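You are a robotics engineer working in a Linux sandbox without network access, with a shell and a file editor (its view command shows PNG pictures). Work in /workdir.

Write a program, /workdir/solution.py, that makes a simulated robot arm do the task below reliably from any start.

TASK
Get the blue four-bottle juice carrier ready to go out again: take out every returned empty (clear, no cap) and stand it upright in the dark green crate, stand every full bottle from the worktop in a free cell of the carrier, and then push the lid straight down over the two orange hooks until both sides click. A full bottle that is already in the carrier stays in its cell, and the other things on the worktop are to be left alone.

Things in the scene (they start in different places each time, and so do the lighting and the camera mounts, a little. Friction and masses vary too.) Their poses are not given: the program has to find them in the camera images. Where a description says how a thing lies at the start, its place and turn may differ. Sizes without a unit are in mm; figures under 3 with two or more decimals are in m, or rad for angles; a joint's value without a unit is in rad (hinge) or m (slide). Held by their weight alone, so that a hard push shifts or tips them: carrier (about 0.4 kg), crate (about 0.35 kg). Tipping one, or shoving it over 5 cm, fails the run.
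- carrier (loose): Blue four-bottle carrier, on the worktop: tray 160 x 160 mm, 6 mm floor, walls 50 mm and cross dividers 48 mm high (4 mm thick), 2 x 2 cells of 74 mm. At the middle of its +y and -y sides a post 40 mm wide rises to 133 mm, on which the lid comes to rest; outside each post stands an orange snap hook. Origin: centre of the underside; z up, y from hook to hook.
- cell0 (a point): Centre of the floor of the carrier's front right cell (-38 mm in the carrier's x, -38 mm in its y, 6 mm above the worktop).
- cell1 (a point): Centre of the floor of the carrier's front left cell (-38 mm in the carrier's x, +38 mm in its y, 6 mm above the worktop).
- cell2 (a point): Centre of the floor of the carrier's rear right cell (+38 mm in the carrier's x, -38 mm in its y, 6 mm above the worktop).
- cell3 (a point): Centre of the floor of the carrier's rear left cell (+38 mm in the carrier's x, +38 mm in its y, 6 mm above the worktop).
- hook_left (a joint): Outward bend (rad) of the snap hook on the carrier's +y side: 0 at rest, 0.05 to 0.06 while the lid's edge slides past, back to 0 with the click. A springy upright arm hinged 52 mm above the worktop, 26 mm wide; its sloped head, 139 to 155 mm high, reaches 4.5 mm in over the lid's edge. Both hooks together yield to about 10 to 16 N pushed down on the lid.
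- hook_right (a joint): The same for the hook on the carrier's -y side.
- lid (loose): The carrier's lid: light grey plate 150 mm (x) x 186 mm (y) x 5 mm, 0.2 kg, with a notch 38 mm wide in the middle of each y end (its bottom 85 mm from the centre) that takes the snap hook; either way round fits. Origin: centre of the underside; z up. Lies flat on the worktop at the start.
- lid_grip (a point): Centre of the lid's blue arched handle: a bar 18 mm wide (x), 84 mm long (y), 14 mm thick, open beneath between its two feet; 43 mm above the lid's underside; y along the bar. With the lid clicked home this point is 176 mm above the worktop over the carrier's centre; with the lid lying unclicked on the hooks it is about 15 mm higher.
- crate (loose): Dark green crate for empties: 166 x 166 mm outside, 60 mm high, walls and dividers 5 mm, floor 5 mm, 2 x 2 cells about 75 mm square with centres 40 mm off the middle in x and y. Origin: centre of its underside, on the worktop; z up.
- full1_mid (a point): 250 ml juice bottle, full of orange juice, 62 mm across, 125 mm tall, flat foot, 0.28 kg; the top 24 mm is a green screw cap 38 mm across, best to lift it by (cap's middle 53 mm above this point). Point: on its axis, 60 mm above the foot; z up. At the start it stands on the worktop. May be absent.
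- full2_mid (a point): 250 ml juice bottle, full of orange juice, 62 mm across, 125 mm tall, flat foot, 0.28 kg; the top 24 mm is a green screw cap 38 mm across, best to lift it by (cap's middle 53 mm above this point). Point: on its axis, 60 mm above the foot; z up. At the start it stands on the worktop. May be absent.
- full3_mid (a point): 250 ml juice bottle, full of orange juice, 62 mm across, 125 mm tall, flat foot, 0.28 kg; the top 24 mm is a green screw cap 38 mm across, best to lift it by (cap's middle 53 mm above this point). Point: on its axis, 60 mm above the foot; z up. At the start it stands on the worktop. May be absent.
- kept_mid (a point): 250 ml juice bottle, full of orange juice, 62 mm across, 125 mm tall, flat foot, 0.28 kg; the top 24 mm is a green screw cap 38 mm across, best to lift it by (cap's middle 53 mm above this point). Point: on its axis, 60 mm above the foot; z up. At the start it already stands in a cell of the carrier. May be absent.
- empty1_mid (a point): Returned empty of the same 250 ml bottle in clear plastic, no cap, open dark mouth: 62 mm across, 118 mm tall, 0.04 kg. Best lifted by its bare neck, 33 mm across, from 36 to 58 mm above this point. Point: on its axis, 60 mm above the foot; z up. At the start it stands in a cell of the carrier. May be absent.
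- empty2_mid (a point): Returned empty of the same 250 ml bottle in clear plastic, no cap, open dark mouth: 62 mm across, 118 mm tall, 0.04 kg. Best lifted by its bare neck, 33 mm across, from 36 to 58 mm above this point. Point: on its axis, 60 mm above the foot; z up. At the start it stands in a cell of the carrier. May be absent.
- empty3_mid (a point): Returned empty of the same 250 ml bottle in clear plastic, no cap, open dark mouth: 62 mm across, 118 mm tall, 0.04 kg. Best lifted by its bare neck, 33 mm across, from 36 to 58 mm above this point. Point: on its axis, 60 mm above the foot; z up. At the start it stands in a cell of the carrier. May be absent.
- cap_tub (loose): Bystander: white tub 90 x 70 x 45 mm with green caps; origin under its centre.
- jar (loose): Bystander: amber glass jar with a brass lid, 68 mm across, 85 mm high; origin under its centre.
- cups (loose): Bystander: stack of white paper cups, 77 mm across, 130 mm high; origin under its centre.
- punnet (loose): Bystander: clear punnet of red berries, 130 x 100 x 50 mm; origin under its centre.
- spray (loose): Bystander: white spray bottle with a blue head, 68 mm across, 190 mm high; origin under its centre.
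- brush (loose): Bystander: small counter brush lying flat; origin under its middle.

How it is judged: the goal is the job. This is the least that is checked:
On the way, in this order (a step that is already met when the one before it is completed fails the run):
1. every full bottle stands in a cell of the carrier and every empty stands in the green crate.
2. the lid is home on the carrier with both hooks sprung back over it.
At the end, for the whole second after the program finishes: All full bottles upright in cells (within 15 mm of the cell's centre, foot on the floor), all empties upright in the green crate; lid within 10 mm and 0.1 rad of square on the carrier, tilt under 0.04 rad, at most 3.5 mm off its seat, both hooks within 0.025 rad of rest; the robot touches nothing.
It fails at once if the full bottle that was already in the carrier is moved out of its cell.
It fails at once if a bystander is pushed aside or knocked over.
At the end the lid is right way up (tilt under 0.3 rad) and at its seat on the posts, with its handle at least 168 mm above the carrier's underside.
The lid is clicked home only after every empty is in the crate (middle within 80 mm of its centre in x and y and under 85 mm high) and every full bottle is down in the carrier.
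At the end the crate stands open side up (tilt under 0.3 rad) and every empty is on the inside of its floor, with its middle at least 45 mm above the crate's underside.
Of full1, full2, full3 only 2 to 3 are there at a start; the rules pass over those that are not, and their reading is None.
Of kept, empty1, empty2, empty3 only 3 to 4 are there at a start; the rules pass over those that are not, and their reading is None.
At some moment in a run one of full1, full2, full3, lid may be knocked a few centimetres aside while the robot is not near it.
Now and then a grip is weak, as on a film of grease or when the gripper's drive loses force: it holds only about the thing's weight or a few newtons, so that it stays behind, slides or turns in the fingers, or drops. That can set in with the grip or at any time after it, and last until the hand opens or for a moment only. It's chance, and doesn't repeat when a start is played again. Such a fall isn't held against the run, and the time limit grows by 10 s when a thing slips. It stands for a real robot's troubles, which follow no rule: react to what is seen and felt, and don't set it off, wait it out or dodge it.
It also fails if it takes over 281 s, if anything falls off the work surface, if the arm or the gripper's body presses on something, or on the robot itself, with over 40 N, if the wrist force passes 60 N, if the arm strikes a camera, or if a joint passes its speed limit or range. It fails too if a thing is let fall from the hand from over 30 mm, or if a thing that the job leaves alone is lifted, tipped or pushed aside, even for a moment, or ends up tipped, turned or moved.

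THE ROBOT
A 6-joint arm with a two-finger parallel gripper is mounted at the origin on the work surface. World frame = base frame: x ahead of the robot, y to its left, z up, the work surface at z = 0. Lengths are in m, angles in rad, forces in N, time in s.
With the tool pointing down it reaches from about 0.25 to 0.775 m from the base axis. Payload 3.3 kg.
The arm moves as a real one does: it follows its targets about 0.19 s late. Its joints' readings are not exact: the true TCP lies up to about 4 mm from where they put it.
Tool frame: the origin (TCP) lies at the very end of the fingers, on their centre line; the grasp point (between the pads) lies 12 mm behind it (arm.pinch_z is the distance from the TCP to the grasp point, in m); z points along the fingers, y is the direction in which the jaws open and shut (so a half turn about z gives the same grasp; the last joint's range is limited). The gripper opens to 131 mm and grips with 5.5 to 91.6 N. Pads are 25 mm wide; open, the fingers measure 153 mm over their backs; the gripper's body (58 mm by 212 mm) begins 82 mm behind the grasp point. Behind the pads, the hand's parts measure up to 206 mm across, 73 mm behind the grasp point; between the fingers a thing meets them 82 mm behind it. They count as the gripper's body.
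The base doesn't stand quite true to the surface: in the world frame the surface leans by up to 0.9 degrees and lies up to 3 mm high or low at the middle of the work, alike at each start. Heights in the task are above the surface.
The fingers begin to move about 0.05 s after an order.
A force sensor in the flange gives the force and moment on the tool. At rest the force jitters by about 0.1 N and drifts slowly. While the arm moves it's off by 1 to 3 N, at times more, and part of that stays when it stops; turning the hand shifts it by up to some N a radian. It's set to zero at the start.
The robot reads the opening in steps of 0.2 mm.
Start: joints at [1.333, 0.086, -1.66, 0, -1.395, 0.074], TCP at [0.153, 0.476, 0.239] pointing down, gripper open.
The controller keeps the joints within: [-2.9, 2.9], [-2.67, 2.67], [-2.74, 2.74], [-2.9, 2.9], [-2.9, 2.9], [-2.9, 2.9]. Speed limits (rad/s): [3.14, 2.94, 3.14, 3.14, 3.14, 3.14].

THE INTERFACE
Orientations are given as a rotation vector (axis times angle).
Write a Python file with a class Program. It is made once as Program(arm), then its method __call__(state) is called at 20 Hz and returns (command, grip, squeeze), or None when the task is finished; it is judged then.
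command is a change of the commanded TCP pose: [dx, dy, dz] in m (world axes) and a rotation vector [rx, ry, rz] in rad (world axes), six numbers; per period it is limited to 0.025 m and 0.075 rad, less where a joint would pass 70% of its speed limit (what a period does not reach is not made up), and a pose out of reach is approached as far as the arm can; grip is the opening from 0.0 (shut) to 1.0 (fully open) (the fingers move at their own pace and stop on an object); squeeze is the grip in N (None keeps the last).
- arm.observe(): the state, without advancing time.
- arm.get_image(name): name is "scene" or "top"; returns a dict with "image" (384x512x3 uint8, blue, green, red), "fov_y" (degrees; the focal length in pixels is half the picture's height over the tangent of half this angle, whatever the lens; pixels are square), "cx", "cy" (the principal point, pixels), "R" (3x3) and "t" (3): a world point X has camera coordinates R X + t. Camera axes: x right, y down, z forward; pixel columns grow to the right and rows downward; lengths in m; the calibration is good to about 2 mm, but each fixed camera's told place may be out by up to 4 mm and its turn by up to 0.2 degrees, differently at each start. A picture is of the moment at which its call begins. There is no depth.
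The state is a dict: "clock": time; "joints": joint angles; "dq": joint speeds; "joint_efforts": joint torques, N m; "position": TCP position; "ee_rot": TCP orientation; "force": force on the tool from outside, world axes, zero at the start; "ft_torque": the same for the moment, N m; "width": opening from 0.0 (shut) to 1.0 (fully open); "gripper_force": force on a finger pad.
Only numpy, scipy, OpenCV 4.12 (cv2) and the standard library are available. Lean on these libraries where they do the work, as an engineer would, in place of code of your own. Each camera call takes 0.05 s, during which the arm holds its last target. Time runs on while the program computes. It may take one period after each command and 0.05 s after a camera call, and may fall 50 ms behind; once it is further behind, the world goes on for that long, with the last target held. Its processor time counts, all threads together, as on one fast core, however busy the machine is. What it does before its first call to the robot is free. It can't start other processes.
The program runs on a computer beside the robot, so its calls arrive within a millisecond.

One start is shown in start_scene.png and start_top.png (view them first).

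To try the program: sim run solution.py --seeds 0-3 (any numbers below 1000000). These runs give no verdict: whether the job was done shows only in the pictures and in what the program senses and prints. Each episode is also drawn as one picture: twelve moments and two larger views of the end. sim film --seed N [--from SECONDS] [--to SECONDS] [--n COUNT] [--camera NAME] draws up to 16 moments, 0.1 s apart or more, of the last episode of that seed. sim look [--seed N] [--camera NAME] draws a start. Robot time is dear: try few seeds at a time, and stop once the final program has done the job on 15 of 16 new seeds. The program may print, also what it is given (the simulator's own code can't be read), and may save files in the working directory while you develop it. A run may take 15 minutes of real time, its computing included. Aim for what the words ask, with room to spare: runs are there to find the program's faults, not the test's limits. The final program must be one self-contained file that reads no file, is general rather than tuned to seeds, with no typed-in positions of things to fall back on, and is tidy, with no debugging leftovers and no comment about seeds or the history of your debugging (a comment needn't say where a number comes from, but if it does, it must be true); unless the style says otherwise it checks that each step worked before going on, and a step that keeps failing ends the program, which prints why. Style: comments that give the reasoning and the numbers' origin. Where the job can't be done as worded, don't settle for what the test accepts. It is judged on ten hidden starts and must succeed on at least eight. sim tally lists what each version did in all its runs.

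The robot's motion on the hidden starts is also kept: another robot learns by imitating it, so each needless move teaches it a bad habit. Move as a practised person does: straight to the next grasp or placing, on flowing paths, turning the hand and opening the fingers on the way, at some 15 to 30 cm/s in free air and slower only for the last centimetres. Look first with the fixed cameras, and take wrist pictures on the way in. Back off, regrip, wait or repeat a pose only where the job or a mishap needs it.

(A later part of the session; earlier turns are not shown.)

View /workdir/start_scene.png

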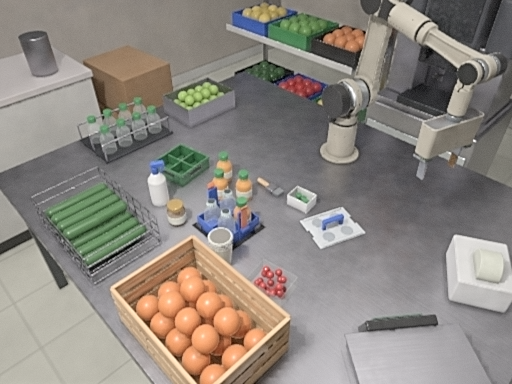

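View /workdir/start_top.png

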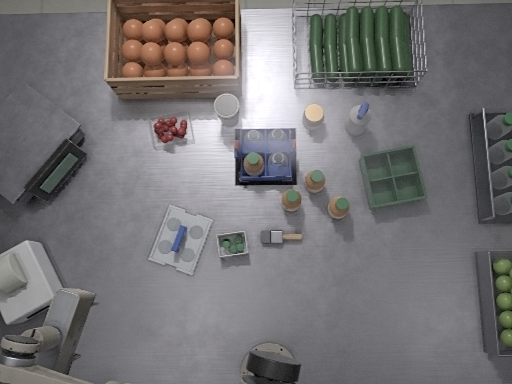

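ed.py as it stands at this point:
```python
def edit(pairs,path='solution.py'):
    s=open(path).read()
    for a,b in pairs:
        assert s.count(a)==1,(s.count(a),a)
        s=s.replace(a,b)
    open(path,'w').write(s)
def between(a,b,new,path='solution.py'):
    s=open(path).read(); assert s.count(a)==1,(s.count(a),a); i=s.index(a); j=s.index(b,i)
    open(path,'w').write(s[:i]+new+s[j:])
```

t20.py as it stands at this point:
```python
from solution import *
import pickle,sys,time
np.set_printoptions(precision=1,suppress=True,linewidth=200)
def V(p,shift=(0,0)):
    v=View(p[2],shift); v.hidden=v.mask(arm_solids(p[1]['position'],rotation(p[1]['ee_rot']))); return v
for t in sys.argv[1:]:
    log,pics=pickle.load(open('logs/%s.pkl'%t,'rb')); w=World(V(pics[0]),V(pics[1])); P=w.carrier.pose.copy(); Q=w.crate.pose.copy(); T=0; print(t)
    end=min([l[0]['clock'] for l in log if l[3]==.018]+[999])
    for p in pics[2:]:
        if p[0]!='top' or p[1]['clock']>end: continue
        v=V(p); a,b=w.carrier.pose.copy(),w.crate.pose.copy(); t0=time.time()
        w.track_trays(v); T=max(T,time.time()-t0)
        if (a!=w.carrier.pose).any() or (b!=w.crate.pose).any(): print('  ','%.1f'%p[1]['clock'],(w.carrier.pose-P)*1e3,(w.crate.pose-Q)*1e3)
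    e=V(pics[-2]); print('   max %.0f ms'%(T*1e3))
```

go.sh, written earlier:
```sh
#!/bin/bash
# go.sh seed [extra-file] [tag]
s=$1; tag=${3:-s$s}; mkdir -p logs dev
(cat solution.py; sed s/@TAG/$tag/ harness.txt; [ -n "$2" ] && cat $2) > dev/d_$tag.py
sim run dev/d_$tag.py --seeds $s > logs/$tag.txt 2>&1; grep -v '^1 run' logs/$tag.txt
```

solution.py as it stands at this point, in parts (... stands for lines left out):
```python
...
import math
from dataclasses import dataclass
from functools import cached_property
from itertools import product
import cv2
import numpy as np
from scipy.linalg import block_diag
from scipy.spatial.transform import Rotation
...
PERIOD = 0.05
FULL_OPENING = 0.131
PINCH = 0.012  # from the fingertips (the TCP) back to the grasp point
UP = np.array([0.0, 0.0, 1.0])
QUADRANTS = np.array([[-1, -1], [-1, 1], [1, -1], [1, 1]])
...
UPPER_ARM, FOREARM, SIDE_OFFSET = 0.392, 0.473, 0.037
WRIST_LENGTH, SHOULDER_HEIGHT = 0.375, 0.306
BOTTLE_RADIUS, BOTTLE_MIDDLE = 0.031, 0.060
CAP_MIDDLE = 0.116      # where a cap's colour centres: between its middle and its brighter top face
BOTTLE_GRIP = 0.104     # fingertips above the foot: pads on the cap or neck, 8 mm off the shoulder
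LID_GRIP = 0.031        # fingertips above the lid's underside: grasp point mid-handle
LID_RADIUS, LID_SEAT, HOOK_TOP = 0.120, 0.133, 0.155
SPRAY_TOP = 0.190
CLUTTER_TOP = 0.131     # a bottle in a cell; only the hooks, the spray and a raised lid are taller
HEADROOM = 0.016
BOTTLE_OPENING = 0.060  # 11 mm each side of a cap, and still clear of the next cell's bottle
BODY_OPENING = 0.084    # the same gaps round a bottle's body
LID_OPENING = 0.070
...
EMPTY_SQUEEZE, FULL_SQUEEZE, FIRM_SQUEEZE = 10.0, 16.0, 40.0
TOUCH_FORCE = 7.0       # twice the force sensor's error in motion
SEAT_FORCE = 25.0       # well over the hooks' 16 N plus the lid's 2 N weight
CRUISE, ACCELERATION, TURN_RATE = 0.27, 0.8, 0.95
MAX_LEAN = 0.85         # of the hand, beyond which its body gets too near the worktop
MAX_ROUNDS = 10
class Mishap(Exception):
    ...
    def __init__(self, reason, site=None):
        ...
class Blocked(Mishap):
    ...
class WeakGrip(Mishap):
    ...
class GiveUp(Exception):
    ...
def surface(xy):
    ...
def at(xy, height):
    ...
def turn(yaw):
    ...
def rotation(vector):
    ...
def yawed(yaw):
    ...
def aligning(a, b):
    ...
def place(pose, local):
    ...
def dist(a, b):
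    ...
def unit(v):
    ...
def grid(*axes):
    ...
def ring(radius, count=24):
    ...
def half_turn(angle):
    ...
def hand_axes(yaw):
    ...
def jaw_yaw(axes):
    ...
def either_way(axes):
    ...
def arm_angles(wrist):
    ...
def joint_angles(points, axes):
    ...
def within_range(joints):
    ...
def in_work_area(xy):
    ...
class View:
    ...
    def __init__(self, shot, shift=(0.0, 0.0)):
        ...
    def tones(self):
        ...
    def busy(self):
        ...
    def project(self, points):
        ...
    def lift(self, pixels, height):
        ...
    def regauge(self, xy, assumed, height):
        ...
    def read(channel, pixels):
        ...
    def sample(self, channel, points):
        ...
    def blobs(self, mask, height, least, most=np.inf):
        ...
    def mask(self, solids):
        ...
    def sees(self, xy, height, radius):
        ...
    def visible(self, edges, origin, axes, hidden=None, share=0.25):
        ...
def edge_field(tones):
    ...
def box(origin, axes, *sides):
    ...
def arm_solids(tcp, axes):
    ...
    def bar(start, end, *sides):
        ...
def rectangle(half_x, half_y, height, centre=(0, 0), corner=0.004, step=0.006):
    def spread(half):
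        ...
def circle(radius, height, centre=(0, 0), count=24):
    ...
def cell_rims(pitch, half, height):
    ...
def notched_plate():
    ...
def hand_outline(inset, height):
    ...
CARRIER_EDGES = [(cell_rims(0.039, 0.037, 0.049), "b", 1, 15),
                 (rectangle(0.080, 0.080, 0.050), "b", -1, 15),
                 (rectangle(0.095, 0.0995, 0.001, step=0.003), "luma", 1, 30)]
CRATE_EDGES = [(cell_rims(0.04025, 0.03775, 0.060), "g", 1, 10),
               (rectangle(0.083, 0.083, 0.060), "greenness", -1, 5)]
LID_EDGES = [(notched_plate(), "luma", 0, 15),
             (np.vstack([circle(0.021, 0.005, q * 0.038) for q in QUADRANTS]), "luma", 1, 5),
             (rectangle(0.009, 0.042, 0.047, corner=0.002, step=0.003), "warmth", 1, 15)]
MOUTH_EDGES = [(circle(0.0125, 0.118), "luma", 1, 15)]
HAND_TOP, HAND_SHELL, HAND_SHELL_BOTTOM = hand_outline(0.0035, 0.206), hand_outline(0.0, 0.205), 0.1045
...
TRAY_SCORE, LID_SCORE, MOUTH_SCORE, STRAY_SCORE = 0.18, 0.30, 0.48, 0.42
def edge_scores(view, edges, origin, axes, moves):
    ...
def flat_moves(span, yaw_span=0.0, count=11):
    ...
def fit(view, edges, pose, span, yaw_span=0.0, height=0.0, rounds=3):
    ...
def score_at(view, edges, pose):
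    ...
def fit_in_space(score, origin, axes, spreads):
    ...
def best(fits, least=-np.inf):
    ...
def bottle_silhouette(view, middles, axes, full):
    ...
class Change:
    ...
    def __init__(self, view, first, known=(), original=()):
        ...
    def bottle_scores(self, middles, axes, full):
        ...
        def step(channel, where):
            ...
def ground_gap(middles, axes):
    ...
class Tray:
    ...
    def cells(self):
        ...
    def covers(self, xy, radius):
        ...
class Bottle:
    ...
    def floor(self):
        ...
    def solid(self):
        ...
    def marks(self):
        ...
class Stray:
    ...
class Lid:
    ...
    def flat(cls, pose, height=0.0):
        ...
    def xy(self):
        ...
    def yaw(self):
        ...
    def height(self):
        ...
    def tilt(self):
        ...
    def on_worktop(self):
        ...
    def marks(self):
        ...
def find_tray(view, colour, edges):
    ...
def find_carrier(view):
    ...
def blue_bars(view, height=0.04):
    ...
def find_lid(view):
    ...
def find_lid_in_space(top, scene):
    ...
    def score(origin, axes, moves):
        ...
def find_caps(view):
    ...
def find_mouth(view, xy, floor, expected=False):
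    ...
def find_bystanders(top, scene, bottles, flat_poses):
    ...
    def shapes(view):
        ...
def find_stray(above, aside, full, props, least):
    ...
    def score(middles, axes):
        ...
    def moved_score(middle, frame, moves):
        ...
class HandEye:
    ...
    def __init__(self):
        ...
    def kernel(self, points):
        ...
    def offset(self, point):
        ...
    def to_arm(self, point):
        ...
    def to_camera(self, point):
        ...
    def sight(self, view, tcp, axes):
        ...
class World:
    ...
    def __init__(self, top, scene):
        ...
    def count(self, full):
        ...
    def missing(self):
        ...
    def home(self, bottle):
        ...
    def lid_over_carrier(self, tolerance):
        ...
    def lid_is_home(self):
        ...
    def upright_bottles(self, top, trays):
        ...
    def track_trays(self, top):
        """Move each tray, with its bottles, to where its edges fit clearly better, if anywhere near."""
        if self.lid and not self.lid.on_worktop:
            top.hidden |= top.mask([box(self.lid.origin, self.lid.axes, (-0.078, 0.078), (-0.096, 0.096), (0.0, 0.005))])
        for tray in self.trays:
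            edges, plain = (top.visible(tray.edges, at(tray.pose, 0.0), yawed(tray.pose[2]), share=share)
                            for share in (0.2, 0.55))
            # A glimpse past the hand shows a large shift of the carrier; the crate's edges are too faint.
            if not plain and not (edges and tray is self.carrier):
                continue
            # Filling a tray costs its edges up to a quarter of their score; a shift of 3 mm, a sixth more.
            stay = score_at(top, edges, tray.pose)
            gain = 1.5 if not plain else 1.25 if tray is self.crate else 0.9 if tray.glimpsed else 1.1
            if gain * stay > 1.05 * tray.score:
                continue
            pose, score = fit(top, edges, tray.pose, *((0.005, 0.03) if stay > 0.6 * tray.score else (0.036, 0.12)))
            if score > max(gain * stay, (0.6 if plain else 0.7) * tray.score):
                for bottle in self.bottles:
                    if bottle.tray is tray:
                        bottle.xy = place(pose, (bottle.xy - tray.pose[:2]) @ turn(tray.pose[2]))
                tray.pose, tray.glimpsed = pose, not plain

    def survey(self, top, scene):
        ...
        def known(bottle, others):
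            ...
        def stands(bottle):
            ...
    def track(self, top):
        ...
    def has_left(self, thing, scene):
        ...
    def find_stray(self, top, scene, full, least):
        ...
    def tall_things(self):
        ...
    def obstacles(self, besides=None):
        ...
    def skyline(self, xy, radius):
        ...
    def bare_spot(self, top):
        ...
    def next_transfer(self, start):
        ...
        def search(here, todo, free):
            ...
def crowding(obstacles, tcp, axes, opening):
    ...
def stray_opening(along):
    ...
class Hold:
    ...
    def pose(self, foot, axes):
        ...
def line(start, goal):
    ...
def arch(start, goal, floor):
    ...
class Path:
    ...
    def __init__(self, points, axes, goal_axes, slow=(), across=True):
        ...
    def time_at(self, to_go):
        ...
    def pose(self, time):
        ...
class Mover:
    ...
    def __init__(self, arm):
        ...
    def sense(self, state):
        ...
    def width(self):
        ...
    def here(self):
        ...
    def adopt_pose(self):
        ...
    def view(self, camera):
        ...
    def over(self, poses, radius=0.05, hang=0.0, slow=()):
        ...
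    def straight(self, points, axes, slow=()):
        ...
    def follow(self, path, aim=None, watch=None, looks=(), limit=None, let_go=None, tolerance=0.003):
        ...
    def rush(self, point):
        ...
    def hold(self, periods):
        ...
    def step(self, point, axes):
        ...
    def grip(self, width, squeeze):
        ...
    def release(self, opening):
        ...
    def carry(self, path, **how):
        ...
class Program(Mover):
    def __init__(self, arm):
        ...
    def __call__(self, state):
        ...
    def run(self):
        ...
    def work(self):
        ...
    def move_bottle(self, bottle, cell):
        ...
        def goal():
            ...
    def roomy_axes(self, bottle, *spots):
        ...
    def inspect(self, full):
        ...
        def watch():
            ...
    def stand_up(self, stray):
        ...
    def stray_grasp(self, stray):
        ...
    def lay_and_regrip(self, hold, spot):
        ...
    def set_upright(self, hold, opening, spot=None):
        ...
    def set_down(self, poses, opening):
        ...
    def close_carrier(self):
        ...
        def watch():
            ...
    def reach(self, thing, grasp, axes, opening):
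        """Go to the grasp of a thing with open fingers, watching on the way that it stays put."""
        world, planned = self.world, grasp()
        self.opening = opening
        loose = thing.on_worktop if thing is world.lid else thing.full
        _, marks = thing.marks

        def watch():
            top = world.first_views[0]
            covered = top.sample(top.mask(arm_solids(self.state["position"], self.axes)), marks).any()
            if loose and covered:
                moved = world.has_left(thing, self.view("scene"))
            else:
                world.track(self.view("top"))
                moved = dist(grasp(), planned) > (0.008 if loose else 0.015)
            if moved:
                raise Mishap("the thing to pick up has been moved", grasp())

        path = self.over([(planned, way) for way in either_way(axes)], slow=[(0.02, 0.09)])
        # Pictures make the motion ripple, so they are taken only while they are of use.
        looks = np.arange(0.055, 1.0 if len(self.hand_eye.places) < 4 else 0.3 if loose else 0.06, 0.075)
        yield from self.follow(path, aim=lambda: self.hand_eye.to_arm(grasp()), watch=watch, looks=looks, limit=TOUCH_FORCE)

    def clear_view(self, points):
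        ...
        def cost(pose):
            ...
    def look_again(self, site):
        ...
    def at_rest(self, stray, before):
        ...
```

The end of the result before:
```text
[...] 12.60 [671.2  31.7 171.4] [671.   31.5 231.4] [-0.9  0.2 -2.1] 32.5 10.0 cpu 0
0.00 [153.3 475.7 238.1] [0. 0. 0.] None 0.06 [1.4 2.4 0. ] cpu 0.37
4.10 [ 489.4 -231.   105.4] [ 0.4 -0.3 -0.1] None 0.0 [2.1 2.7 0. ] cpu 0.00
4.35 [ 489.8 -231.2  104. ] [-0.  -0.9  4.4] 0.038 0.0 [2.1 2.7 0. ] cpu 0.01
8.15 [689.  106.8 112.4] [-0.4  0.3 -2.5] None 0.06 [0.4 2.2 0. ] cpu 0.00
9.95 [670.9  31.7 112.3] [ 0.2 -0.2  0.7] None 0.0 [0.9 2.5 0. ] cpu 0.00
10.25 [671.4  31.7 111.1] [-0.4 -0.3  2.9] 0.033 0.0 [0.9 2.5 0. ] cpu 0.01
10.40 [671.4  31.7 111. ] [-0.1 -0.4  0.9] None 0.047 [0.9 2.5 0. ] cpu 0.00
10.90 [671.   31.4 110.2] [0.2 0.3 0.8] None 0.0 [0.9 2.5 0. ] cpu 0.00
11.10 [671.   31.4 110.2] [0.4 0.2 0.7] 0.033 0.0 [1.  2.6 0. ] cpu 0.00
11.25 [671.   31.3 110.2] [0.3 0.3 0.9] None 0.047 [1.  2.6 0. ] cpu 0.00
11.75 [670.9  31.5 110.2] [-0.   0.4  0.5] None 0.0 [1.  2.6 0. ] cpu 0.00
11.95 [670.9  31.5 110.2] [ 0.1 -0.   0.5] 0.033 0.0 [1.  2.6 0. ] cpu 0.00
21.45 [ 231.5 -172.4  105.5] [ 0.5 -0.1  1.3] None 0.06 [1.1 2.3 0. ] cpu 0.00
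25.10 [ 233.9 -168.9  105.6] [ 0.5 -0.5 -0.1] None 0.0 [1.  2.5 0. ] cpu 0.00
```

```bash
cd /workdir && python - <<'E'
from solution import *
import pickle
def V(p,shift=(0,0)):
    v=View(p[2],shift); v.hidden=v.mask(arm_solids(p[1]['position'],rotation(p[1]['ee_rot']))); return v
for t in ('s18','s20','s21','s22'):
    log,pics=pickle.load(open('logs/%s.pkl'%t,'rb')); w=World(V(pics[0]),V(pics[1])); P=w.carrier.pose; out=[];o2=[]
    for p in pics:
        if p[0]!='top': continue
        v=V(p); e=v.visible(CARRIER_EDGES,at(P,0),yawed(P[2]),share=0); s=round(sum(len(x[0]) for x in e)/sum(len(x[0]) for x in CARRIER_EDGES),2) if e else 0
        if .27<p[1]['width']<.3 and p[1]['position'][2]>.2: out.append(s)
        if p[1]['width']>.4 and p[1]['position'][2]<.12 and dist(p[1]['position'],P)<.07: o2.append(s)
    print(t,'carry',out,'grip',o2)
E
```

```text
s18 carry [0.17, 0.26] grip [0.25, 0.21, 0.57]
s20 carry [0.29, 0.49] grip [0.18, 0.49, 0.28]
s21 carry [0.2, 0.45] grip [0.25, 0.53]
s22 carry [0.27, 0.31, 0.26] grip [0.42, 0.56, 0.28]
```

```bash
cd /workdir && python - <<'E'
from ed import *
edit([('for share in (0.2, 0.55))','for share in (0.16, 0.55))'),
('''        looks = np.arange(0.055, 1.0 if len(self.hand_eye.places) < 4 else 0.3 if loose else 0.06, 0.075)
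''','''        looks = list(np.arange(0.055, 1.0 if len(self.hand_eye.places) < 4 else 0.3 if loose else 0.0, 0.075))
        if not loose:  # a knock on a full bottle in the carrier shifts the empties too
            looks.append(0.0)
''')])
E
python t20.py s0 s1 s3 s4 s6 s7 s8 s9 r0 r4 r9 r10 r12 r8 s16 s17 s18 s19 s20 s21 s22| grep -v max | tr '\n' ' '; ./go.sh 18; sed -n 1,330p solution.py
```

```bash
cd /workdir && sed -n '/^class Mover/,$p' solution.py; awk 'length>120' solution.py | wc -l; python -m pyflakes solution.py
```

```text
s0 s1    41.6 [-2.4  2.8 12.2] [0. 0. 0.] s3 s4 s6    23.3 [-0.3  4.1 -1.1] [0. 0. 0.]    24.4 [-0.   3.7 -3.3] [0. 0. 0.] s7    32.7 [-8.  -3.6 -8.9] [0. 0. 0.] s8 s9 r0    52.3 [ -7.2   0.8 -44.4] [0. 0. 0.] r4 r9 r10    21.6 [ 5.6 -2.  35.6] [0. 0. 0.]    31.8 [ 3.  -1.  58.9] [0. 0. 0.] r12    16.5 [ 14.4   1.6 133.3] [0. 0. 0.]    22.1 [ 12.1   0.7 110. ] [0. 0. 0.]    26.7 [ 12.1   0.7 110. ] [  9.2  -2.8 -53.3] r8 s16 s17 s18    10.0 [ -6.4  -8.  -40. ] [0. 0. 0.]    15.8 [ -5.6  -8.8 -46.7] [0. 0. 0.]    21.5 [ -5.6  -8.8 -46.7] [  3.1  -3.8 -33.3] s19 s20 s21 s22 seed 18: ran (54.75 s, 1.9 s of it while the program computed)
  peaks (forces smoothed over 0.04 s; joint_speed as a share of its limit): {'wrist_N': 27.89, 'joint_speed': 0.27}
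  printed:
    4.5 s: the grip has gone weak
    10.6 s: the thing to pick up has been moved
    45.8 s: the grip has gone weak
    done: the bottles are exchanged and the lid is seen to be home
    lid [0.6 0.6] h 131.5 tilt 0.014 yaw -0.000 stock {True: 2, False: 3} eye [0.9 2.  0. ] 41
seed 18 drawn, picture: /workdir/pics/film_83_18.png
"""Refill the juice carrier: empties to the crate, full bottles to the cells, lid clicked home.

Things are found by fitting their known outlines to the top camera's picture.  That camera's
told pose can be out by more than a cell's 6 mm of play, so the hand is fitted too, in pictures
taken on the way, which ties what the camera sees to what the joints read.  The job is written
as generators that yield one command per period; whatever goes wrong raises a Mishap, after
which the arm clears the view, looks again and carries on from what it finds.

Lengths are in m, angles in rad, forces in N.  Sizes of things are those of the task sheet
unless a comment says otherwise.  A flat pose is (x, y, yaw); "axes" are rotation matrices.
"""
import math
from dataclasses import dataclass
from functools import cached_property
from itertools import product

import cv2
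import numpy as np
from scipy.linalg import block_diag
from scipy.spatial.transform import Rotation

cv2.setNumThreads(1)

PERIOD = 0.05
FULL_OPENING = 0.131
PINCH = 0.012  # from the fingertips (the TCP) back to the grasp point
UP = np.array([0.0, 0.0, 1.0])
QUADRANTS = np.array([[-1, -1], [-1, 1], [1, -1], [1, 1]])

# Arm geometry, fitted to logged joint and TCP readings; the wrist length is read off pictures.
UPPER_ARM, FOREARM, SIDE_OFFSET = 0.392, 0.473, 0.037
WRIST_LENGTH, SHOULDER_HEIGHT = 0.375, 0.306

BOTTLE_RADIUS, BOTTLE_MIDDLE = 0.031, 0.060
CAP_MIDDLE = 0.116      # where a cap's colour centres: between its middle and its brighter top face
BOTTLE_GRIP = 0.104     # fingertips above the foot: pads on the cap or neck, 8 mm off the shoulder
LID_GRIP = 0.031        # fingertips above the lid's underside: grasp point mid-handle
LID_RADIUS, LID_SEAT, HOOK_TOP = 0.120, 0.133, 0.155
SPRAY_TOP = 0.190
CLUTTER_TOP = 0.131     # a bottle in a cell; only the hooks, the spray and a raised lid are taller
HEADROOM = 0.016

BOTTLE_OPENING = 0.060  # 11 mm each side of a cap, and still clear of the next cell's bottle
BODY_OPENING = 0.084    # the same gaps round a bottle's body
LID_OPENING = 0.070
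# Contact with this arm is stiff and it answers 0.2 s late, so a bottle's grip is the fuse: firm
# enough to carry, light enough to slide before the wrist's limit.  The firm grip is for what
# must not pivot between the pads: the lid on the hooks, and a level bottle held by its end.
EMPTY_SQUEEZE, FULL_SQUEEZE, FIRM_SQUEEZE = 10.0, 16.0, 40.0
TOUCH_FORCE = 7.0       # twice the force sensor's error in motion
SEAT_FORCE = 25.0       # well over the hooks' 16 N plus the lid's 2 N weight

CRUISE, ACCELERATION, TURN_RATE = 0.27, 0.8, 0.95
MAX_LEAN = 0.85         # of the hand, beyond which its body gets too near the worktop
MAX_ROUNDS = 10


class Mishap(Exception):
    """A step did not go as planned; look again, first at the site if given, and go on from there."""

    def __init__(self, reason, site=None):
        super().__init__(reason)
        self.site = site


class Blocked(Mishap):
    """The hand, or what it holds, met something on the way down."""


class WeakGrip(Mishap):
    """The pads press less than they were told to."""


class GiveUp(Exception):
    """The job cannot be finished."""


# ---------------------------------------------------------------- geometry

def surface(xy):
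    """Height of the worktop as the joints read it, from touching it with the fingertips."""
    return -0.0003 + 0.0047 * np.asarray(xy)[..., 1]


def at(xy, height):
    """The points at a height above the worktop."""
    xy = np.asarray(xy, float)[..., :2]
    return np.concatenate([xy, (surface(xy) + height)[..., None]], axis=-1)


def turn(yaw):
    c, s = np.cos(yaw), np.sin(yaw)
    return np.array([[c, -s], [s, c]])


def rotation(vector):
    return Rotation.from_rotvec(vector).as_matrix()


def yawed(yaw):
    return rotation(np.multiply.outer(yaw, UP))


def aligning(a, b):
    """The least rotation that takes direction a to direction b."""
    return Rotation.align_vectors([b], [a])[0].as_matrix()


def place(pose, local):
    return np.asarray(local) @ turn(pose[2]).T + pose[:2]


def dist(a, b):
    """Distance in plan."""
    return np.linalg.norm(np.asarray(a)[..., :2] - np.asarray(b)[..., :2], axis=-1)


def unit(v):
    return v / np.linalg.norm(v, axis=-1, keepdims=True)


def grid(*axes):
    return np.stack(np.meshgrid(*axes, indexing="ij"), axis=-1)


def ring(radius, count=24):
    angle = np.arange(count) * 2 * np.pi / count
    return radius * np.c_[np.cos(angle), np.sin(angle)]


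def half_turn(angle):
    """The smallest equivalent of an angle, for things that look alike turned half round."""
    return (angle + np.pi / 2) % np.pi - np.pi / 2


def hand_axes(yaw):
    """The hand pointing down, its jaws opening along the given heading."""
    c, s = np.cos(yaw), np.sin(yaw)
    return np.array([[-s, c, 0.0], [c, s, 0.0], [0.0, 0.0, -1.0]])


def jaw_yaw(axes):
    return np.arctan2(axes[1, 1], axes[0, 1])


def either_way(axes):
    """The two hand attitudes that give the same grasp."""
    return [axes, axes * [-1, -1, 1]]


def arm_angles(wrist):
    """Base heading, upper arm's lean and elbow bend that put the wrist at these points."""
    reach = np.hypot(wrist[..., 0], wrist[..., 1])
    rise = wrist[..., 2] - SHOULDER_HEIGHT
    base = np.arctan2(wrist[..., 1], wrist[..., 0]) + SIDE_OFFSET / reach
    cosine = (reach ** 2 + rise ** 2 - UPPER_ARM ** 2 - FOREARM ** 2) / (2 * UPPER_ARM * FOREARM)
    bend = np.arccos(np.clip(cosine, -1, 1))
    lean = np.arctan2(reach, rise) - np.arctan2(FOREARM * np.sin(bend), UPPER_ARM + FOREARM * np.cos(bend))
    return np.stack([base, lean, bend], axis=-1)


def joint_angles(points, axes):
    """All six joints, up to sign, for each of a run of TCP poses."""
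    arm = arm_angles(points - axes[:, :, 2] * WRIST_LENGTH)
    forearm = Rotation.from_euler("ZY", np.c_[arm[:, 0], arm[:, 1] + arm[:, 2]])
    return np.c_[arm, (forearm.inv() * Rotation.from_matrix(axes * [-1, -1, 1])).as_euler("ZYZ")]


def within_range(joints):
    """Inside the joint limits, and clear of the stretched elbow and the straight wrist."""
    return np.all((joints > [-2.7, -2.5, 0.3, -2.0, 0.3, -2.7]) & (joints < [2.7, 2.5, 2.6, 2.0, 2.7, 2.7]))


def in_work_area(xy):
    """Roughly the arm's reach, short of the racks and boxes that line the worktop."""
    return xy[0] > 0.05 and 0.15 < np.hypot(xy[0], xy[1]) < 0.87 and abs(xy[1]) < 0.61


# ---------------------------------------------------------------- pictures

class View:
    """One picture: its projection, and colour channels scaled so that the worktop is grey 100."""

    def __init__(self, shot, shift=(0.0, 0.0)):
        self.image = image = shot["image"]
        self.R, self.t = shot["R"], shot["t"]
        self.eye = -self.R.T @ self.t
        self.focal = image.shape[0] / 2 / np.tan(np.radians(shot["fov_y"]) / 2)
        self.centre = np.array([shot["cx"], shot["cy"]]) + shift
        worktop = at(grid(np.linspace(0.25, 0.75, 15), np.linspace(-0.5, 0.5, 30)), 0.0)
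        grey = np.median(self.sample(image, worktop), axis=(0, 1))
        b, g, r = (channel * np.float32(100.0 / level) for channel, level in zip(cv2.split(image), grey))
        self.b, self.g = b, g
        self.luma = 0.114 * b + 0.587 * g + 0.299 * r
        self.warmth = r - b
        self.greenness = g - (r + b) / 2  # near zero for grey and for juice alike
        # Hues as a share of the light, which is blurred about as much as the cameras blur colour.
        light = cv2.GaussianBlur(self.luma, (0, 0), 1.3) + 15
        self.green = (g - np.maximum(r, b)) / light
        self.blue = (b - np.maximum(r, g)) / light
        self.orange = np.minimum(r - g, (r - b) / 2) / light
        self.hidden = np.zeros(self.luma.shape, np.uint8)  # pixels that the arm covers

    @cached_property
    def tones(self):
        """Logarithms of the colours, offset so that the noise in the shadows stays small."""
        return np.log(cv2.GaussianBlur(np.float32(self.image), (0, 0), 0.8) + 30)

    @cached_property
    def busy(self):
        """Pixels with an edge stronger than the worktop's grain and soft shadows have."""
        return np.float32(edge_field(self.tones)[..., 2] > 0.04 ** 2)

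    def project(self, points):
        q = points @ self.R.T + self.t
        return self.centre + self.focal * q[..., :2] / q[..., 2:]

    def lift(self, pixels, height):
        """Plan position of what is seen at these pixels, given its height."""
        uv = (np.asarray(pixels) - self.centre) / self.focal
        ray = np.concatenate([uv, np.ones_like(uv[..., :1])], axis=-1) @ self.R
        xy = np.zeros_like(uv)
        for _ in range(2):
            xy = self.eye[:2] + ray[..., :2] * ((surface(xy) + height - self.eye[2]) / ray[..., 2])[..., None]
        return xy

    def regauge(self, xy, assumed, height):
        """Plan position of something first placed at an assumed height, given its true height."""
        return self.lift(self.project(at(xy, assumed)), height)

    @staticmethod
    def read(channel, pixels):
        flat = pixels.astype(np.float32).reshape(-1, pixels.shape[-2], 2)
        values = cv2.remap(channel, flat, None, cv2.INTER_LINEAR, borderMode=cv2.BORDER_REPLICATE)
        return values.reshape(pixels.shape[:-1] + channel.shape[2:])

    def sample(self, channel, points):
        return self.read(channel, self.project(points))

    def blobs(self, mask, height, least, most=np.inf):
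        """Plan positions of the pixels of each patch in the work area, largest patch first."""
        _, labels, stats, _ = cv2.connectedComponentsWithStats(mask.astype(np.uint8))
        found = []
        for label, (x, y, w, h, area) in enumerate(stats):
            if label and least <= area <= most:
                xy = self.lift(np.argwhere(labels[y:y + h, x:x + w] == label)[:, ::-1] + [x, y], height)
                if in_work_area(xy.mean(axis=0)):
                    found.append(xy)
        return sorted(found, key=len, reverse=True)

    def mask(self, solids):
        """The pixels covered by convex solids, each given by its corners."""
        mask = np.zeros(self.luma.shape, np.uint8)
        for corners in solids:
            cv2.fillConvexPoly(mask, cv2.convexHull(self.project(corners).round().astype(np.int32)), 255)
        return mask

    def sees(self, xy, height, radius):
        """Whether a level disc is wholly in view."""
        return not self.sample(self.hidden, at(xy + np.vstack([ring(radius), [0, 0]]), height)).any()

    def visible(self, edges, origin, axes, hidden=None, share=0.25):
        """The parts of an edge set that are in view; None if these are too small a share of it."""
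        hidden = self.hidden if hidden is None else hidden
        parts = [(outline[self.sample(hidden, origin + outline[:, :3] @ axes.T) == 0], *rest) for outline, *rest in edges]
        enough = sum(len(part[0]) for part in parts) > share * sum(len(edge[0]) for edge in edges)
        return [part for part in parts if len(part[0])] if enough else None


def edge_field(tones):
    """Per pixel, the slope's square as a vector at twice its angle, so that sign is lost, and its size."""
    x, y = (cv2.Sobel(tones, cv2.CV_32F, *order) / 8 for order in ((1, 0), (0, 1)))
    return np.dstack([part.mean(axis=2) for part in (x * x - y * y, 2 * x * y, x * x + y * y)])


def box(origin, axes, *sides):
    return origin + grid(*sides).reshape(-1, 3) @ axes.T


def arm_solids(tcp, axes):
    """The arm as boxes, sized from pictures with a little to spare: hand and fingers first."""
    wrist = tcp - axes[:, 2] * WRIST_LENGTH
    base, lean, _ = arm_angles(wrist)
    plane = yawed(base)
    shoulder = plane @ [0.0, -SIDE_OFFSET, SHOULDER_HEIGHT]
    elbow = shoulder + plane @ [np.sin(lean), 0.0, np.cos(lean)] * UPPER_ARM

    def bar(start, end, *sides):
        return np.vstack([box(start, plane, *sides), box(end, plane, *sides)])

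    return [box(tcp, axes, (-0.036, 0.036), (-0.113, 0.113), (-0.085, -0.21)),
            box(tcp, axes, (-0.016, 0.016), (-0.046, 0.046), (0.0, -0.09)),
            box(tcp, axes, (-0.032, 0.032), (-0.032, 0.032), (-0.21, -0.34)),
            box(wrist, plane, (-0.04, 0.04), (-0.015, 0.14), (-0.04, 0.04)),
            bar(wrist, elbow, (-0.02, 0.02), (0.04, 0.09), (-0.03, 0.04)),
            bar(0.6 * wrist + 0.4 * elbow, elbow, (-0.02, 0.02), (0.0, 0.11), (-0.04, 0.05)),
            box(elbow, plane, (-0.07, 0.07), (0.0, 0.22), (-0.06, 0.06)),
            bar(shoulder, elbow, (-0.05, 0.05), (0.10, 0.17), (-0.05, 0.05))]


# ---------------------------------------------------------------- fitting outlines

# An outline has one row per sample: x, y, z and the outward normal's x, y, in the thing's frame.
# An edge set lists (outline, channel, sign, contrast): going outward the channel steps up (1),
# down (-1) or either way (0), and a step of that contrast earns half marks.

def rectangle(half_x, half_y, height, centre=(0, 0), corner=0.004, step=0.006):
    def spread(half):
        return np.linspace(corner - half, half - corner, int(2 * (half - corner) / step) + 2)

    rows = []
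    for side in (-1, 1):
        rows += [(side * half_x, y, height, side, 0) for y in spread(half_y)]
        rows += [(x, side * half_y, height, 0, side) for x in spread(half_x)]
    return np.array(rows) + [*centre, 0, 0, 0]


def circle(radius, height, centre=(0, 0), count=24):
    return np.c_[centre + ring(radius, count), np.full(count, height), ring(1.0, count)]


def cell_rims(pitch, half, height):
    return np.vstack([rectangle(half, half, height, q * pitch) for q in QUADRANTS])


def notched_plate():
    plate = rectangle(0.075, 0.093, 0.005)
    plate[np.abs(plate[:, 0]) < 0.019, 1] *= 0.085 / 0.093
    return plate
```

```text
class Mover:
    """Moves, grips and pictures.  Poses given to it are in the top camera's coordinates."""

    def __init__(self, arm):
        self.arm = arm
        self.hand_eye = HandEye()
        self.world = None
        self.state = None
        self.lifts = []                  # the last readings of the upward force
        self.target = self.axes = None   # the commanded pose, as the joints read it
        self.opening, self.squeeze = FULL_OPENING, EMPTY_SQUEEZE
        self.held_width = None           # of what is carried
        self.lift_off = None             # TCP height above which that has left its support

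    def sense(self, state):
        self.state = state
        self.lifts = self.lifts[-15:] + [state["force"][2]]

    @property
    def width(self):
        return self.state["width"] * FULL_OPENING

    @property
    def here(self):
        return self.hand_eye.to_camera(self.target)

    def adopt_pose(self):
        self.target = np.array(self.state["position"])
        self.axes = rotation(self.state["ee_rot"])

    # ---- pictures

    def view(self, camera):
        """A picture with the arm masked out.  One from above is also a sighting of the hand."""
        state = self.arm.observe()
        shift = self.world.scene_shift if self.world and camera == "scene" else (0.0, 0.0)
        view = View(self.arm.get_image(camera), shift)
        view.tcp, view.axes = state["position"], rotation(state["ee_rot"])
        if camera == "top" and view.axes[2, 2] < -0.999:
            self.hand_eye.sight(view, view.tcp, view.axes)
        view.hidden = view.mask(arm_solids(self.hand_eye.to_camera(view.tcp), view.axes))
        return view

    # ---- paths

    def over(self, poses, radius=0.05, hang=0.0, slow=()):
        """The quickest arch to one of the poses, for something that hangs below the fingertips."""
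        paths = []
        for goal, axes in poses:
            reach = radius if min(self.axes[2, 2], axes[2, 2], key=abs) < -0.98 else 0.2  # a leaning hand is wide
            points = arch(self.target, self.hand_eye.to_arm(goal),
                          lambda xy: surface(xy) + self.world.skyline(xy, reach) + hang)
            nearest = min(0.26, *np.hypot(*points[[0, -1], :2].T))  # keep off the base
            points[:, :2] *= np.maximum(nearest / np.hypot(*points[:, :2].T), 1.0)[:, None]
            paths.append(Path(points, self.axes, axes, slow))
        paths = [path for path in paths if path.feasible]
        if not paths:
            raise GiveUp(f"cannot reach {np.round(goal, 2)}")
        return min(paths, key=lambda path: path.duration)

    def straight(self, points, axes, slow=()):
        """Straight lines through points given as the joints read them."""
        corners = [self.target, *points]
        return Path(np.vstack([line(a, b) for a, b in zip(corners, corners[1:])]), self.axes, axes, slow, across=False)

    def follow(self, path, aim=None, watch=None, looks=(), limit=None, let_go=None, tolerance=0.003):
        """Run a path and wait for the arm to arrive.

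        The end is bent towards aim(); watch() is called with each length in `looks` to go.  An
        upward force over `limit` on the way down stops the arm, and opens the fingers to `let_go`.
        """
        look_times = sorted(path.time_at(to_go) for to_go in looks if to_go < path.to_go[0] - 0.02)
        time, bend, rest, looked = 0.0, np.zeros(3), None, False
        while time < path.duration or (time < path.duration + 0.6
                                       and np.linalg.norm(self.state["position"] - self.target) > tolerance):
            # A picture takes a period with the target held, so the steps on both sides are longer.
            look = bool(look_times) and time >= look_times[0] and not looked
            time += PERIOD * (1.5 if look or looked else 1.0)
            point, axes = path.pose(time)
            if aim:
                bend += np.clip(aim() - path.points[-1] - bend, -0.002, 0.002)
            yield from self.step(point + bend, axes)
            if limit and dist(point, path.points[-1]) < 0.006:
                rest = np.median(self.lifts) if rest is None else rest  # the sensor's zero wanders
                if self.lifts[-1] - rest > limit:
                    if let_go:
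                        self.held_width, self.opening = None, let_go
                    yield from self.rush(np.r_[self.target[:2], self.state["position"][2]])
                    raise Blocked("met something on the way down")
            looked = look
            if look:
                look_times.pop(0)
                watch()

    def rush(self, point):
        """Put the target at a point as fast as commands allow, to call off a move under way."""
        while (length := np.linalg.norm(point - self.target)) > 1e-6:
            yield from self.step(self.target + (point - self.target) * min(0.02 / length, 1.0), self.axes)

    def hold(self, periods):
        for _ in range(periods):
            yield from self.step(self.target, self.axes)

    def step(self, point, axes):
        """One period: command a pose, then check the grip on what is carried."""
        change = np.r_[point - self.target, Rotation.from_matrix(axes @ self.axes.T).as_rotvec()]
        self.target, self.axes = point, axes
        yield change, self.opening / FULL_OPENING, self.squeeze
        if self.held_width and self.width < self.held_width - 0.005:
            raise Mishap("it slipped out of the fingers")
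        if self.held_width and self.lift_off is not None:
            if self.state["position"][2] > self.lift_off:
                self.lift_off = None
            elif self.state["gripper_force"] < 0.88 * self.squeeze:
                raise WeakGrip("the grip has gone weak")

    # ---- fingers

    def grip(self, width, squeeze):
        """Close on something of this width.  The wait for the fingers is used for a picture."""
        self.opening, self.squeeze = 0.0, squeeze
        yield from self.hold(1)
        self.world.track_trays(self.view("top"))
        for _ in range(15):
            before = self.width
            yield from self.hold(1)
            if abs(self.width - before) < 0.0005 and (self.state["gripper_force"] > 2.0 or self.width < 0.005):
                break
        if abs(self.width - width) > 0.006:
            raise Mishap("the fingers did not close on it")
        self.held_width, self.lift_off = width, None

    def release(self, opening):
        """Open the fingers; returns the picture from above taken meanwhile."""
        self.held_width, self.opening = None, opening
        yield from self.hold(1)
        top = self.view("top")
        for _ in range(10):
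            if self.width > opening - 0.012:
                return top
            yield from self.hold(1)
        raise Mishap("the fingers did not open")

    def carry(self, path, **how):
        """Follow a path with something just gripped.  A grip felt to fail before lift-off is taken anew."""
        start, axes, width = self.target, self.axes, self.held_width
        for retry in (True, True, False):
            self.lift_off = self.state["position"][2] + 0.0015 if retry else None
            try:
                return (yield from self.follow(path, **how))
            except WeakGrip as mishap:
                print(f"{self.state['clock']:.1f} s: {mishap}")
                self.held_width, self.opening = None, width + 0.014
                yield from self.rush(start)
                yield from self.hold(5)
                yield from self.follow(self.straight([start], axes))
                yield from self.grip(width, self.squeeze)


# ---------------------------------------------------------------- the job

class Program(Mover):
    def __init__(self, arm):
        super().__init__(arm)
        self.steps = self.run()
        self.last_top = None
        self.tried_grasps = []  # on fallen bottles

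    def __call__(self, state):
        self.sense(state)
        return next(self.steps, None)

    def run(self):
        self.adopt_pose()
        try:
            self.world = World(self.view("top"), self.view("scene"))
            yield from self.work()
            print("done: the bottles are exchanged and the lid is seen to be home")
        except GiveUp as reason:
            print("giving up:", reason)

    def work(self):
        world, stray = self.world, None
        for _ in range(MAX_ROUNDS):
            site = None
            try:
                if stray:
                    yield from self.stand_up(stray)
                else:
                    while transfer := world.next_transfer(self.target):
                        yield from self.move_bottle(*transfer)
                    yield from self.close_carrier()
            except Mishap as mishap:
                print(f"{self.state['clock']:.1f} s: {mishap}")
                site = mishap.site
            stray = yield from self.look_again(self.here if site is None else site)
            if world.lid_is_home():
                if stray or world.next_transfer(self.target):
                    raise GiveUp("the lid is on, but a bottle is out of place")
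                return
        raise GiveUp("too many mishaps")

    # ---- bottles

    def move_bottle(self, bottle, cell):
        world = self.world
        tray = world.home(bottle)
        # A bottle gripped off centre stays off centre.  If the hand does not turn while carrying
        # it, what is left of the camera's error cancels between the pick and the cell.
        axes = self.roomy_axes(bottle, bottle.xy, tray.cells[cell])
        yield from self.reach(bottle, lambda: at(bottle.xy, bottle.floor + BOTTLE_GRIP), axes, BOTTLE_OPENING)
        world.bottles.remove(bottle)
        yield from self.grip(*((0.038, FULL_SQUEEZE) if bottle.full else (0.033, EMPTY_SQUEEZE)))

        def goal():
            return at(tray.cells[cell], tray.floor + 0.001 + BOTTLE_GRIP)

        poses = [(goal(), axes) for axes in either_way(self.roomy_axes(bottle, tray.cells[cell]))]
        path = self.over(poses, BOTTLE_RADIUS, BOTTLE_GRIP, slow=[(tray.rim - tray.floor + 0.004, 0.07)])
        try:
            yield from self.carry(path, aim=lambda: self.hand_eye.to_arm(goal()), limit=TOUCH_FORCE, tolerance=0.0015,
                                  watch=lambda: world.track_trays(self.view("top")), looks=[0.2] if bottle.full else [])
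        except Blocked:
            # One that slid in the fingers meets the floor early, but by less than a cap's height.
            # Higher up it is the rim: the bottle has turned in the fingers, or the tray has moved.
            if self.state["position"][2] > path.points[-1, 2] + 0.024:
                hold = yield from self.inspect(bottle.full)
                world.bottles.append(Bottle(bottle.full, (yield from self.set_upright(hold, BOTTLE_OPENING))))
                raise Mishap("the bottle caught on the cell's rim, and is set down to be gripped anew")
        world.bottles.append(Bottle(bottle.full, tray.cells[cell], tray, cell))
        world.track((yield from self.release(BOTTLE_OPENING)))

    def roomy_axes(self, bottle, *spots):
        """The least turn of the hand that leaves it room at these spots, the first foremost."""
        now, obstacles = jaw_yaw(self.axes), self.world.obstacles(besides=bottle)
        found, least = None, np.inf
        for swing in sorted(np.linspace(-1.6, 1.6, 33), key=abs):
            if abs(swing) > least:
                break
            axes = hand_axes(now + swing)
            cost = abs(swing) + sum(weight * crowding(obstacles, at(xy, BOTTLE_GRIP + 0.003), axes, BOTTLE_OPENING)
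                                    for weight, xy in zip((300, 100), spots))
            if cost < least:
                found, least = axes, cost
        return found

    def inspect(self, full):
        """Lift a held bottle past the scene camera, to see how it has turned about the jaws' axis."""
        swing, slide, aside = grid(np.linspace(-0.7, 0.7, 57), np.linspace(-0.002, 0.016, 4),
                                   [-0.003, 0.0, 0.003]).reshape(-1, 3).T
        pinch = -PINCH * UP
        axis = rotation(np.outer(swing, [0.0, 1.0, 0.0])) @ -UP
        feet = pinch - axis * (BOTTLE_GRIP + PINCH + slide)[:, None] + np.outer(aside, [1.0, 0.0, 0.0])
        scores = []

        def watch():
            scene = self.view("scene")
            middles = self.hand_eye.to_camera(scene.tcp) + (feet + BOTTLE_MIDDLE * axis) @ scene.axes.T
            scores.append(Change(scene, self.world.first_views[1]).bottle_scores(middles, axis @ scene.axes.T, full))

        # A clear bottle is faint, so several pictures against different backgrounds are added up.
        yield from self.follow(self.straight([self.target + 0.08 * UP], self.axes, [(np.inf, 0.1)]),
                               watch=watch, looks=(0.05, 0.03, 0.01))
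        watch()
        found = np.sum(scores, axis=0).argmax()
        return Hold(feet[found], axis[found])

    def stand_up(self, stray):
        """Stand a fallen bottle on a bare spot, by turning the hand about the jaws' axis.

        The hand can lean only so far each way, so a bottle that has to be taken from straight
        above is first laid on that spot, and there gripped anew from over its top.
        """
        along, tcp, axes = self.stray_grasp(stray)
        self.opening = stray_opening(along)
        by_body = self.opening == BODY_OPENING
        path = self.over([(tcp, axes) for axes in either_way(axes)], slow=[(0.06, 0.06), (0.035, 0.025)])
        yield from self.follow(path, limit=TOUCH_FORCE)
        yield from self.grip(*((2 * BOTTLE_RADIUS, FULL_SQUEEZE) if by_body else (0.0355, FIRM_SQUEEZE)))
        foot = stray.middle - BOTTLE_MIDDLE * stray.axis
        hold = Hold((foot - tcp) @ self.axes, stray.axis @ self.axes)
        spot = self.world.bare_spot(self.last_top)
        if -hold.axis[2] < np.cos(MAX_LEAN):
            hold = yield from self.lay_and_regrip(hold, spot)
        self.world.bottles.append(Bottle(stray.full, (yield from self.set_upright(hold, BODY_OPENING, spot))))

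    def stray_grasp(self, stray):
        """Where along a fallen bottle to grip it, and the hand's pose, with the jaws across its axis."""
        jaws, obstacles = unit(np.cross(stray.axis, UP) + 1e-9), self.world.obstacles()
        level = hand_axes(np.arctan2(jaws[1], jaws[0]))
        options = []
        for along, lean, roll in product((0.018, 0.030, 0.045, 0.060, 0.110), np.linspace(-0.8, 0.8, 9),
                                         np.linspace(-1.2, 1.2, 7)):
            axes = rotation(roll * stray.axis) @ rotation(lean * jaws) @ level
            tcp = stray.middle + (along - BOTTLE_MIDDLE) * stray.axis + PINCH * axes[:, 2]
            lean_now, lean_after = np.arccos(np.clip(-axes[:, 2] @ np.c_[UP, stray.axis], -1, 1))
            regrip = lean_after > MAX_LEAN  # for which the jaws have to be level
            if lean_now > MAX_LEAN or lean_after > np.pi / 2 + MAX_LEAN or regrip and abs(roll) > 0.01:
                continue
            if any(within_range(joint_angles(np.array([tcp, tcp + 0.2 * UP]), np.array([way, way])))
                   for way in either_way(axes)):
                tried = sum(np.linalg.norm(tcp - other) < 0.01 for other in self.tried_grasps)
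                cost = (300 * crowding(obstacles, tcp, axes, stray_opening(along)) + 0.5 * lean_now + regrip
                        + 15 * abs(along - BOTTLE_MIDDLE) + tried)
                options.append(((along, tcp, axes), -cost))
        grasp = best(options, -7.0)
        if grasp is None:
            raise GiveUp("no room to grip the fallen bottle")
        self.tried_grasps.append(grasp[1])
        return grasp

    def lay_and_regrip(self, hold, spot):
        axis = self.axes @ hold.axis
        level = aligning(axis, unit(axis * [1, 1, 0])) @ self.axes
        middle, poses = at(spot, BOTTLE_RADIUS), []
        for way in (-1, 1):  # across the line from the base, where the hand can lean both ways
            heading = np.r_[way * unit(spot)[::-1] * [-1, 1], 0.0]
            swing = np.arctan2(heading[1], heading[0]) - np.arctan2(axis[1], axis[0])
            poses.append(hold.pose(middle - BOTTLE_MIDDLE * heading, yawed(swing) @ level))
        yield from self.set_down(poses, BODY_OPENING)
        heading = self.axes @ hold.axis
        axes = aligning(self.axes[:, 2], -unit(heading + UP)) @ self.axes
        tcp = middle + PINCH * axes[:, 2]
        yield from self.follow(self.straight([self.hand_eye.to_arm(tcp)], axes), limit=TOUCH_FORCE)
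        yield from self.grip(2 * BOTTLE_RADIUS, FULL_SQUEEZE)
        return Hold((middle - BOTTLE_MIDDLE * heading - tcp) @ axes, heading @ axes)

    def set_upright(self, hold, opening, spot=None):
        """Stand the held bottle on a bare spot, which is returned."""
        spot = self.world.bare_spot(self.view("top")) if spot is None else spot
        upright = aligning(self.axes @ hold.axis, UP) @ self.axes
        obstacles = self.world.obstacles()
        poses = [hold.pose(at(spot, 0.0), yawed(swing) @ upright) for swing in np.linspace(-np.pi, np.pi, 16, endpoint=False)]
        gaps = [crowding(obstacles, *pose, opening) for pose in poses]
        yield from self.set_down([pose for pose, gap in zip(poses, gaps) if gap < min(gaps) + 0.002], opening)
        return spot

    def set_down(self, poses, opening):
        """Lower a bottle whose place in the hand is known only roughly until it touches, and let go."""
        path = self.over([(tcp - 0.008 * UP, axes) for tcp, axes in poses], 0.1, 0.12, [(0.035, 0.04), (0.016, 0.01)])
        try:
            yield from self.carry(path, limit=TOUCH_FORCE, let_go=opening)
        except Blocked:
            pass
        yield from self.release(opening)

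    # ---- the lid

    def close_carrier(self):
        world = self.world
        lid, carrier = world.lid, world.carrier
        in_the_hooks = world.lid_over_carrier([0.005, 0.003, 0.06])
        yield from self.reach(lid, lambda: lid.origin + lid.axes[:, 2] * LID_GRIP, lid.axes @ hand_axes(0.0), LID_OPENING)
        world.lid = None
        yield from self.grip(0.018, FIRM_SQUEEZE)
        # Aim below the seat, as the arm gives a little, and let the force say when to stop.  The
        # hooks yield softly, but the posts are a hard stop and are met at a creep.
        overshoot = 0.008
        goal = at(carrier.pose, LID_SEAT + LID_GRIP - overshoot)
        ride = HOOK_TOP - LID_SEAT + overshoot
        slow = [(ride + 0.016, 0.05), (ride, 0.03), (overshoot, 0.01)]
        yaw = jaw_yaw(self.axes)
        axes = hand_axes(yaw + half_turn(carrier.pose[2] - yaw))
        offsets = [self.hand_eye.offset(goal)]

        def watch():
            """The hooks catch the lid only within 3 to 4 mm, so see where it really is in the hand."""
            top = self.view("top")
            expected = top.tcp + offsets[0] - LID_GRIP * UP
            edges = top.visible(LID_EDGES[:2], expected, yawed(jaw_yaw(top.axes)))
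            if edges:
                pose, score = fit(top, edges, [*expected[:2], jaw_yaw(top.axes)], 0.006, height=expected[2] - surface(expected))
                if score > LID_SCORE:
                    offsets.append(np.r_[pose[:2] - top.tcp[:2], 0.0])

        guidance = dict(aim=lambda: goal - np.mean(offsets, axis=0), watch=watch, looks=(ride + 0.06, ride + 0.02))
        if in_the_hooks:  # one side may have clicked, so it must not be lifted: just press
            end = self.target - LID_GRIP * lid.axes[:, 2] + np.r_[carrier.pose[:2] - lid.xy, 0.0]
            path, guidance = self.straight([np.r_[end[:2], goal[2]]], axes, [(np.inf, 0.012)]), {}
        elif dist(lid.xy, goal) < 0.08:  # caught on top of a hook, which leaves the other end free
            above = goal - offsets[0] + (ride + 0.045) * UP
            yield from self.carry(self.straight([np.r_[self.target[:2], above[2]]], self.axes, [(np.inf, 0.06)]))
            yield from self.follow(self.straight([above], axes))
            path = self.straight([goal - offsets[0]], axes, slow)
        else:
            hang = LID_GRIP + LID_RADIUS * np.sin(lid.tilt)
            path = self.over([(goal, way) for way in either_way(axes)], LID_RADIUS, hang, slow)
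        try:
            yield from self.carry(path, limit=SEAT_FORCE, let_go=LID_OPENING, **guidance)
        except Blocked:
            pass
        yield from self.release(LID_OPENING)
        world.lid = Lid.flat(carrier.pose, LID_SEAT)

    # ---- reaching and looking

    def reach(self, thing, grasp, axes, opening):
        """Go to the grasp of a thing with open fingers, watching on the way that it stays put."""
        world, planned = self.world, grasp()
        self.opening = opening
        loose = thing.on_worktop if thing is world.lid else thing.full
        _, marks = thing.marks

        def watch():
            top = world.first_views[0]
            covered = top.sample(top.mask(arm_solids(self.state["position"], self.axes)), marks).any()
            if loose and covered:
                moved = world.has_left(thing, self.view("scene"))
            else:
                world.track(self.view("top"))
                moved = dist(grasp(), planned) > (0.008 if loose else 0.015)
            if moved:
                raise Mishap("the thing to pick up has been moved", grasp())

        path = self.over([(planned, way) for way in either_way(axes)], slow=[(0.02, 0.09)])
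        # Pictures make the motion ripple, so they are taken only while they are of use.
        looks = list(np.arange(0.055, 1.0 if len(self.hand_eye.places) < 4 else 0.3 if loose else 0.0, 0.075))
        if not loose:  # a knock on a full bottle in the carrier shifts the empties too
            looks.append(0.0)
        yield from self.follow(path, aim=lambda: self.hand_eye.to_arm(grasp()), watch=watch, looks=looks, limit=TOUCH_FORCE)

    def clear_view(self, points):
        """Move just far enough for both cameras to see the points."""
        world, yaw = self.world, jaw_yaw(self.axes)
        height = max(self.here[2], 0.22, world.skyline(self.here[None, :2], 0.05)[0] + 0.02)
        spots = self.here[:2] + np.vstack([ring(radius, 12) for radius in (0.1, 0.18, 0.26, 0.36, 0.5)])
        poses = [(np.r_[xy, height], hand_axes(yaw)) for xy in spots if xy[0] > 0.1 and 0.27 < np.hypot(*xy) < 0.68]
        if self.here[2] > CLUTTER_TOP + HEADROOM and self.axes[2, 2] < -0.999:
            poses.append((self.here, self.axes))

        def cost(pose):
            covered = [view.sample(view.mask(arm_solids(*pose)), points).mean() / 255 for view in world.first_views]
            return dist(pose[0], self.here) + 4 * covered[0] + 2 * covered[1]

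        tcp, axes = min(poses, key=cost)
        yield from self.follow(self.over([(tcp, way) for way in either_way(axes)]))
        yield from self.hold(2)
        if np.linalg.norm(self.state["position"] - self.target) > 0.004:  # the controller cut a step short
            self.adopt_pose()

    def look_again(self, site):
        """Take stock, looking further afield while something is lost.  Returns a fallen bottle, if any."""
        world = self.world
        self.held_width = None
        self.opening = max(self.opening, BOTTLE_OPENING)
        around = site[:2] + np.vstack([ring(radius, 16) for radius in np.linspace(0.02, 0.42, 11)])
        around = np.array([xy for xy in around if in_work_area(xy)])
        points = np.vstack([at(around[dist(around, site) < 0.07], z) for z in (0.05, 0.14)])
        for attempt in range(5):
            yield from self.clear_view(points)
            top, scene = self.view("top"), self.view("scene")
            self.last_top = top
            world.survey(top, scene)
            lost = world.missing()
            if not lost and world.lid:
                return None
            if lost and attempt:
                stray = world.find_stray(top, scene, lost[0], STRAY_SCORE - 0.04 * (attempt - 1))
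                if stray and (yield from self.at_rest(stray, top)):
                    if stray.axis[2] < 0.95 or stray.middle[2] > BOTTLE_MIDDLE + 0.015:
                        return stray
                    xy = None if stray.full else find_mouth(top, stray.middle[:2], 0.0)
                    world.bottles.append(Bottle(stray.full, stray.middle[:2] if xy is None else xy))
                    if not world.missing() and world.lid:
                        return None
            points = at(around, 0.05)
            covered = top.sample(top.hidden, points) > 0
            points = points[covered] if attempt and covered.any() else points[dist(points, site) < 0.25]
        raise GiveUp("cannot find a dropped bottle" if world.missing() else "cannot find the lid right way up")

    def at_rest(self, stray, before):
        """Whether a fallen bottle, which may still be rolling, is where it was found."""
        yield from self.hold(1)
        then, now = (Change(view, self.world.first_views[0]).bottle_scores(stray.middle[None], stray.axis, stray.full)[0]
                     for view in (before, self.view("top")))
        return now > 0.8 * then
9
```

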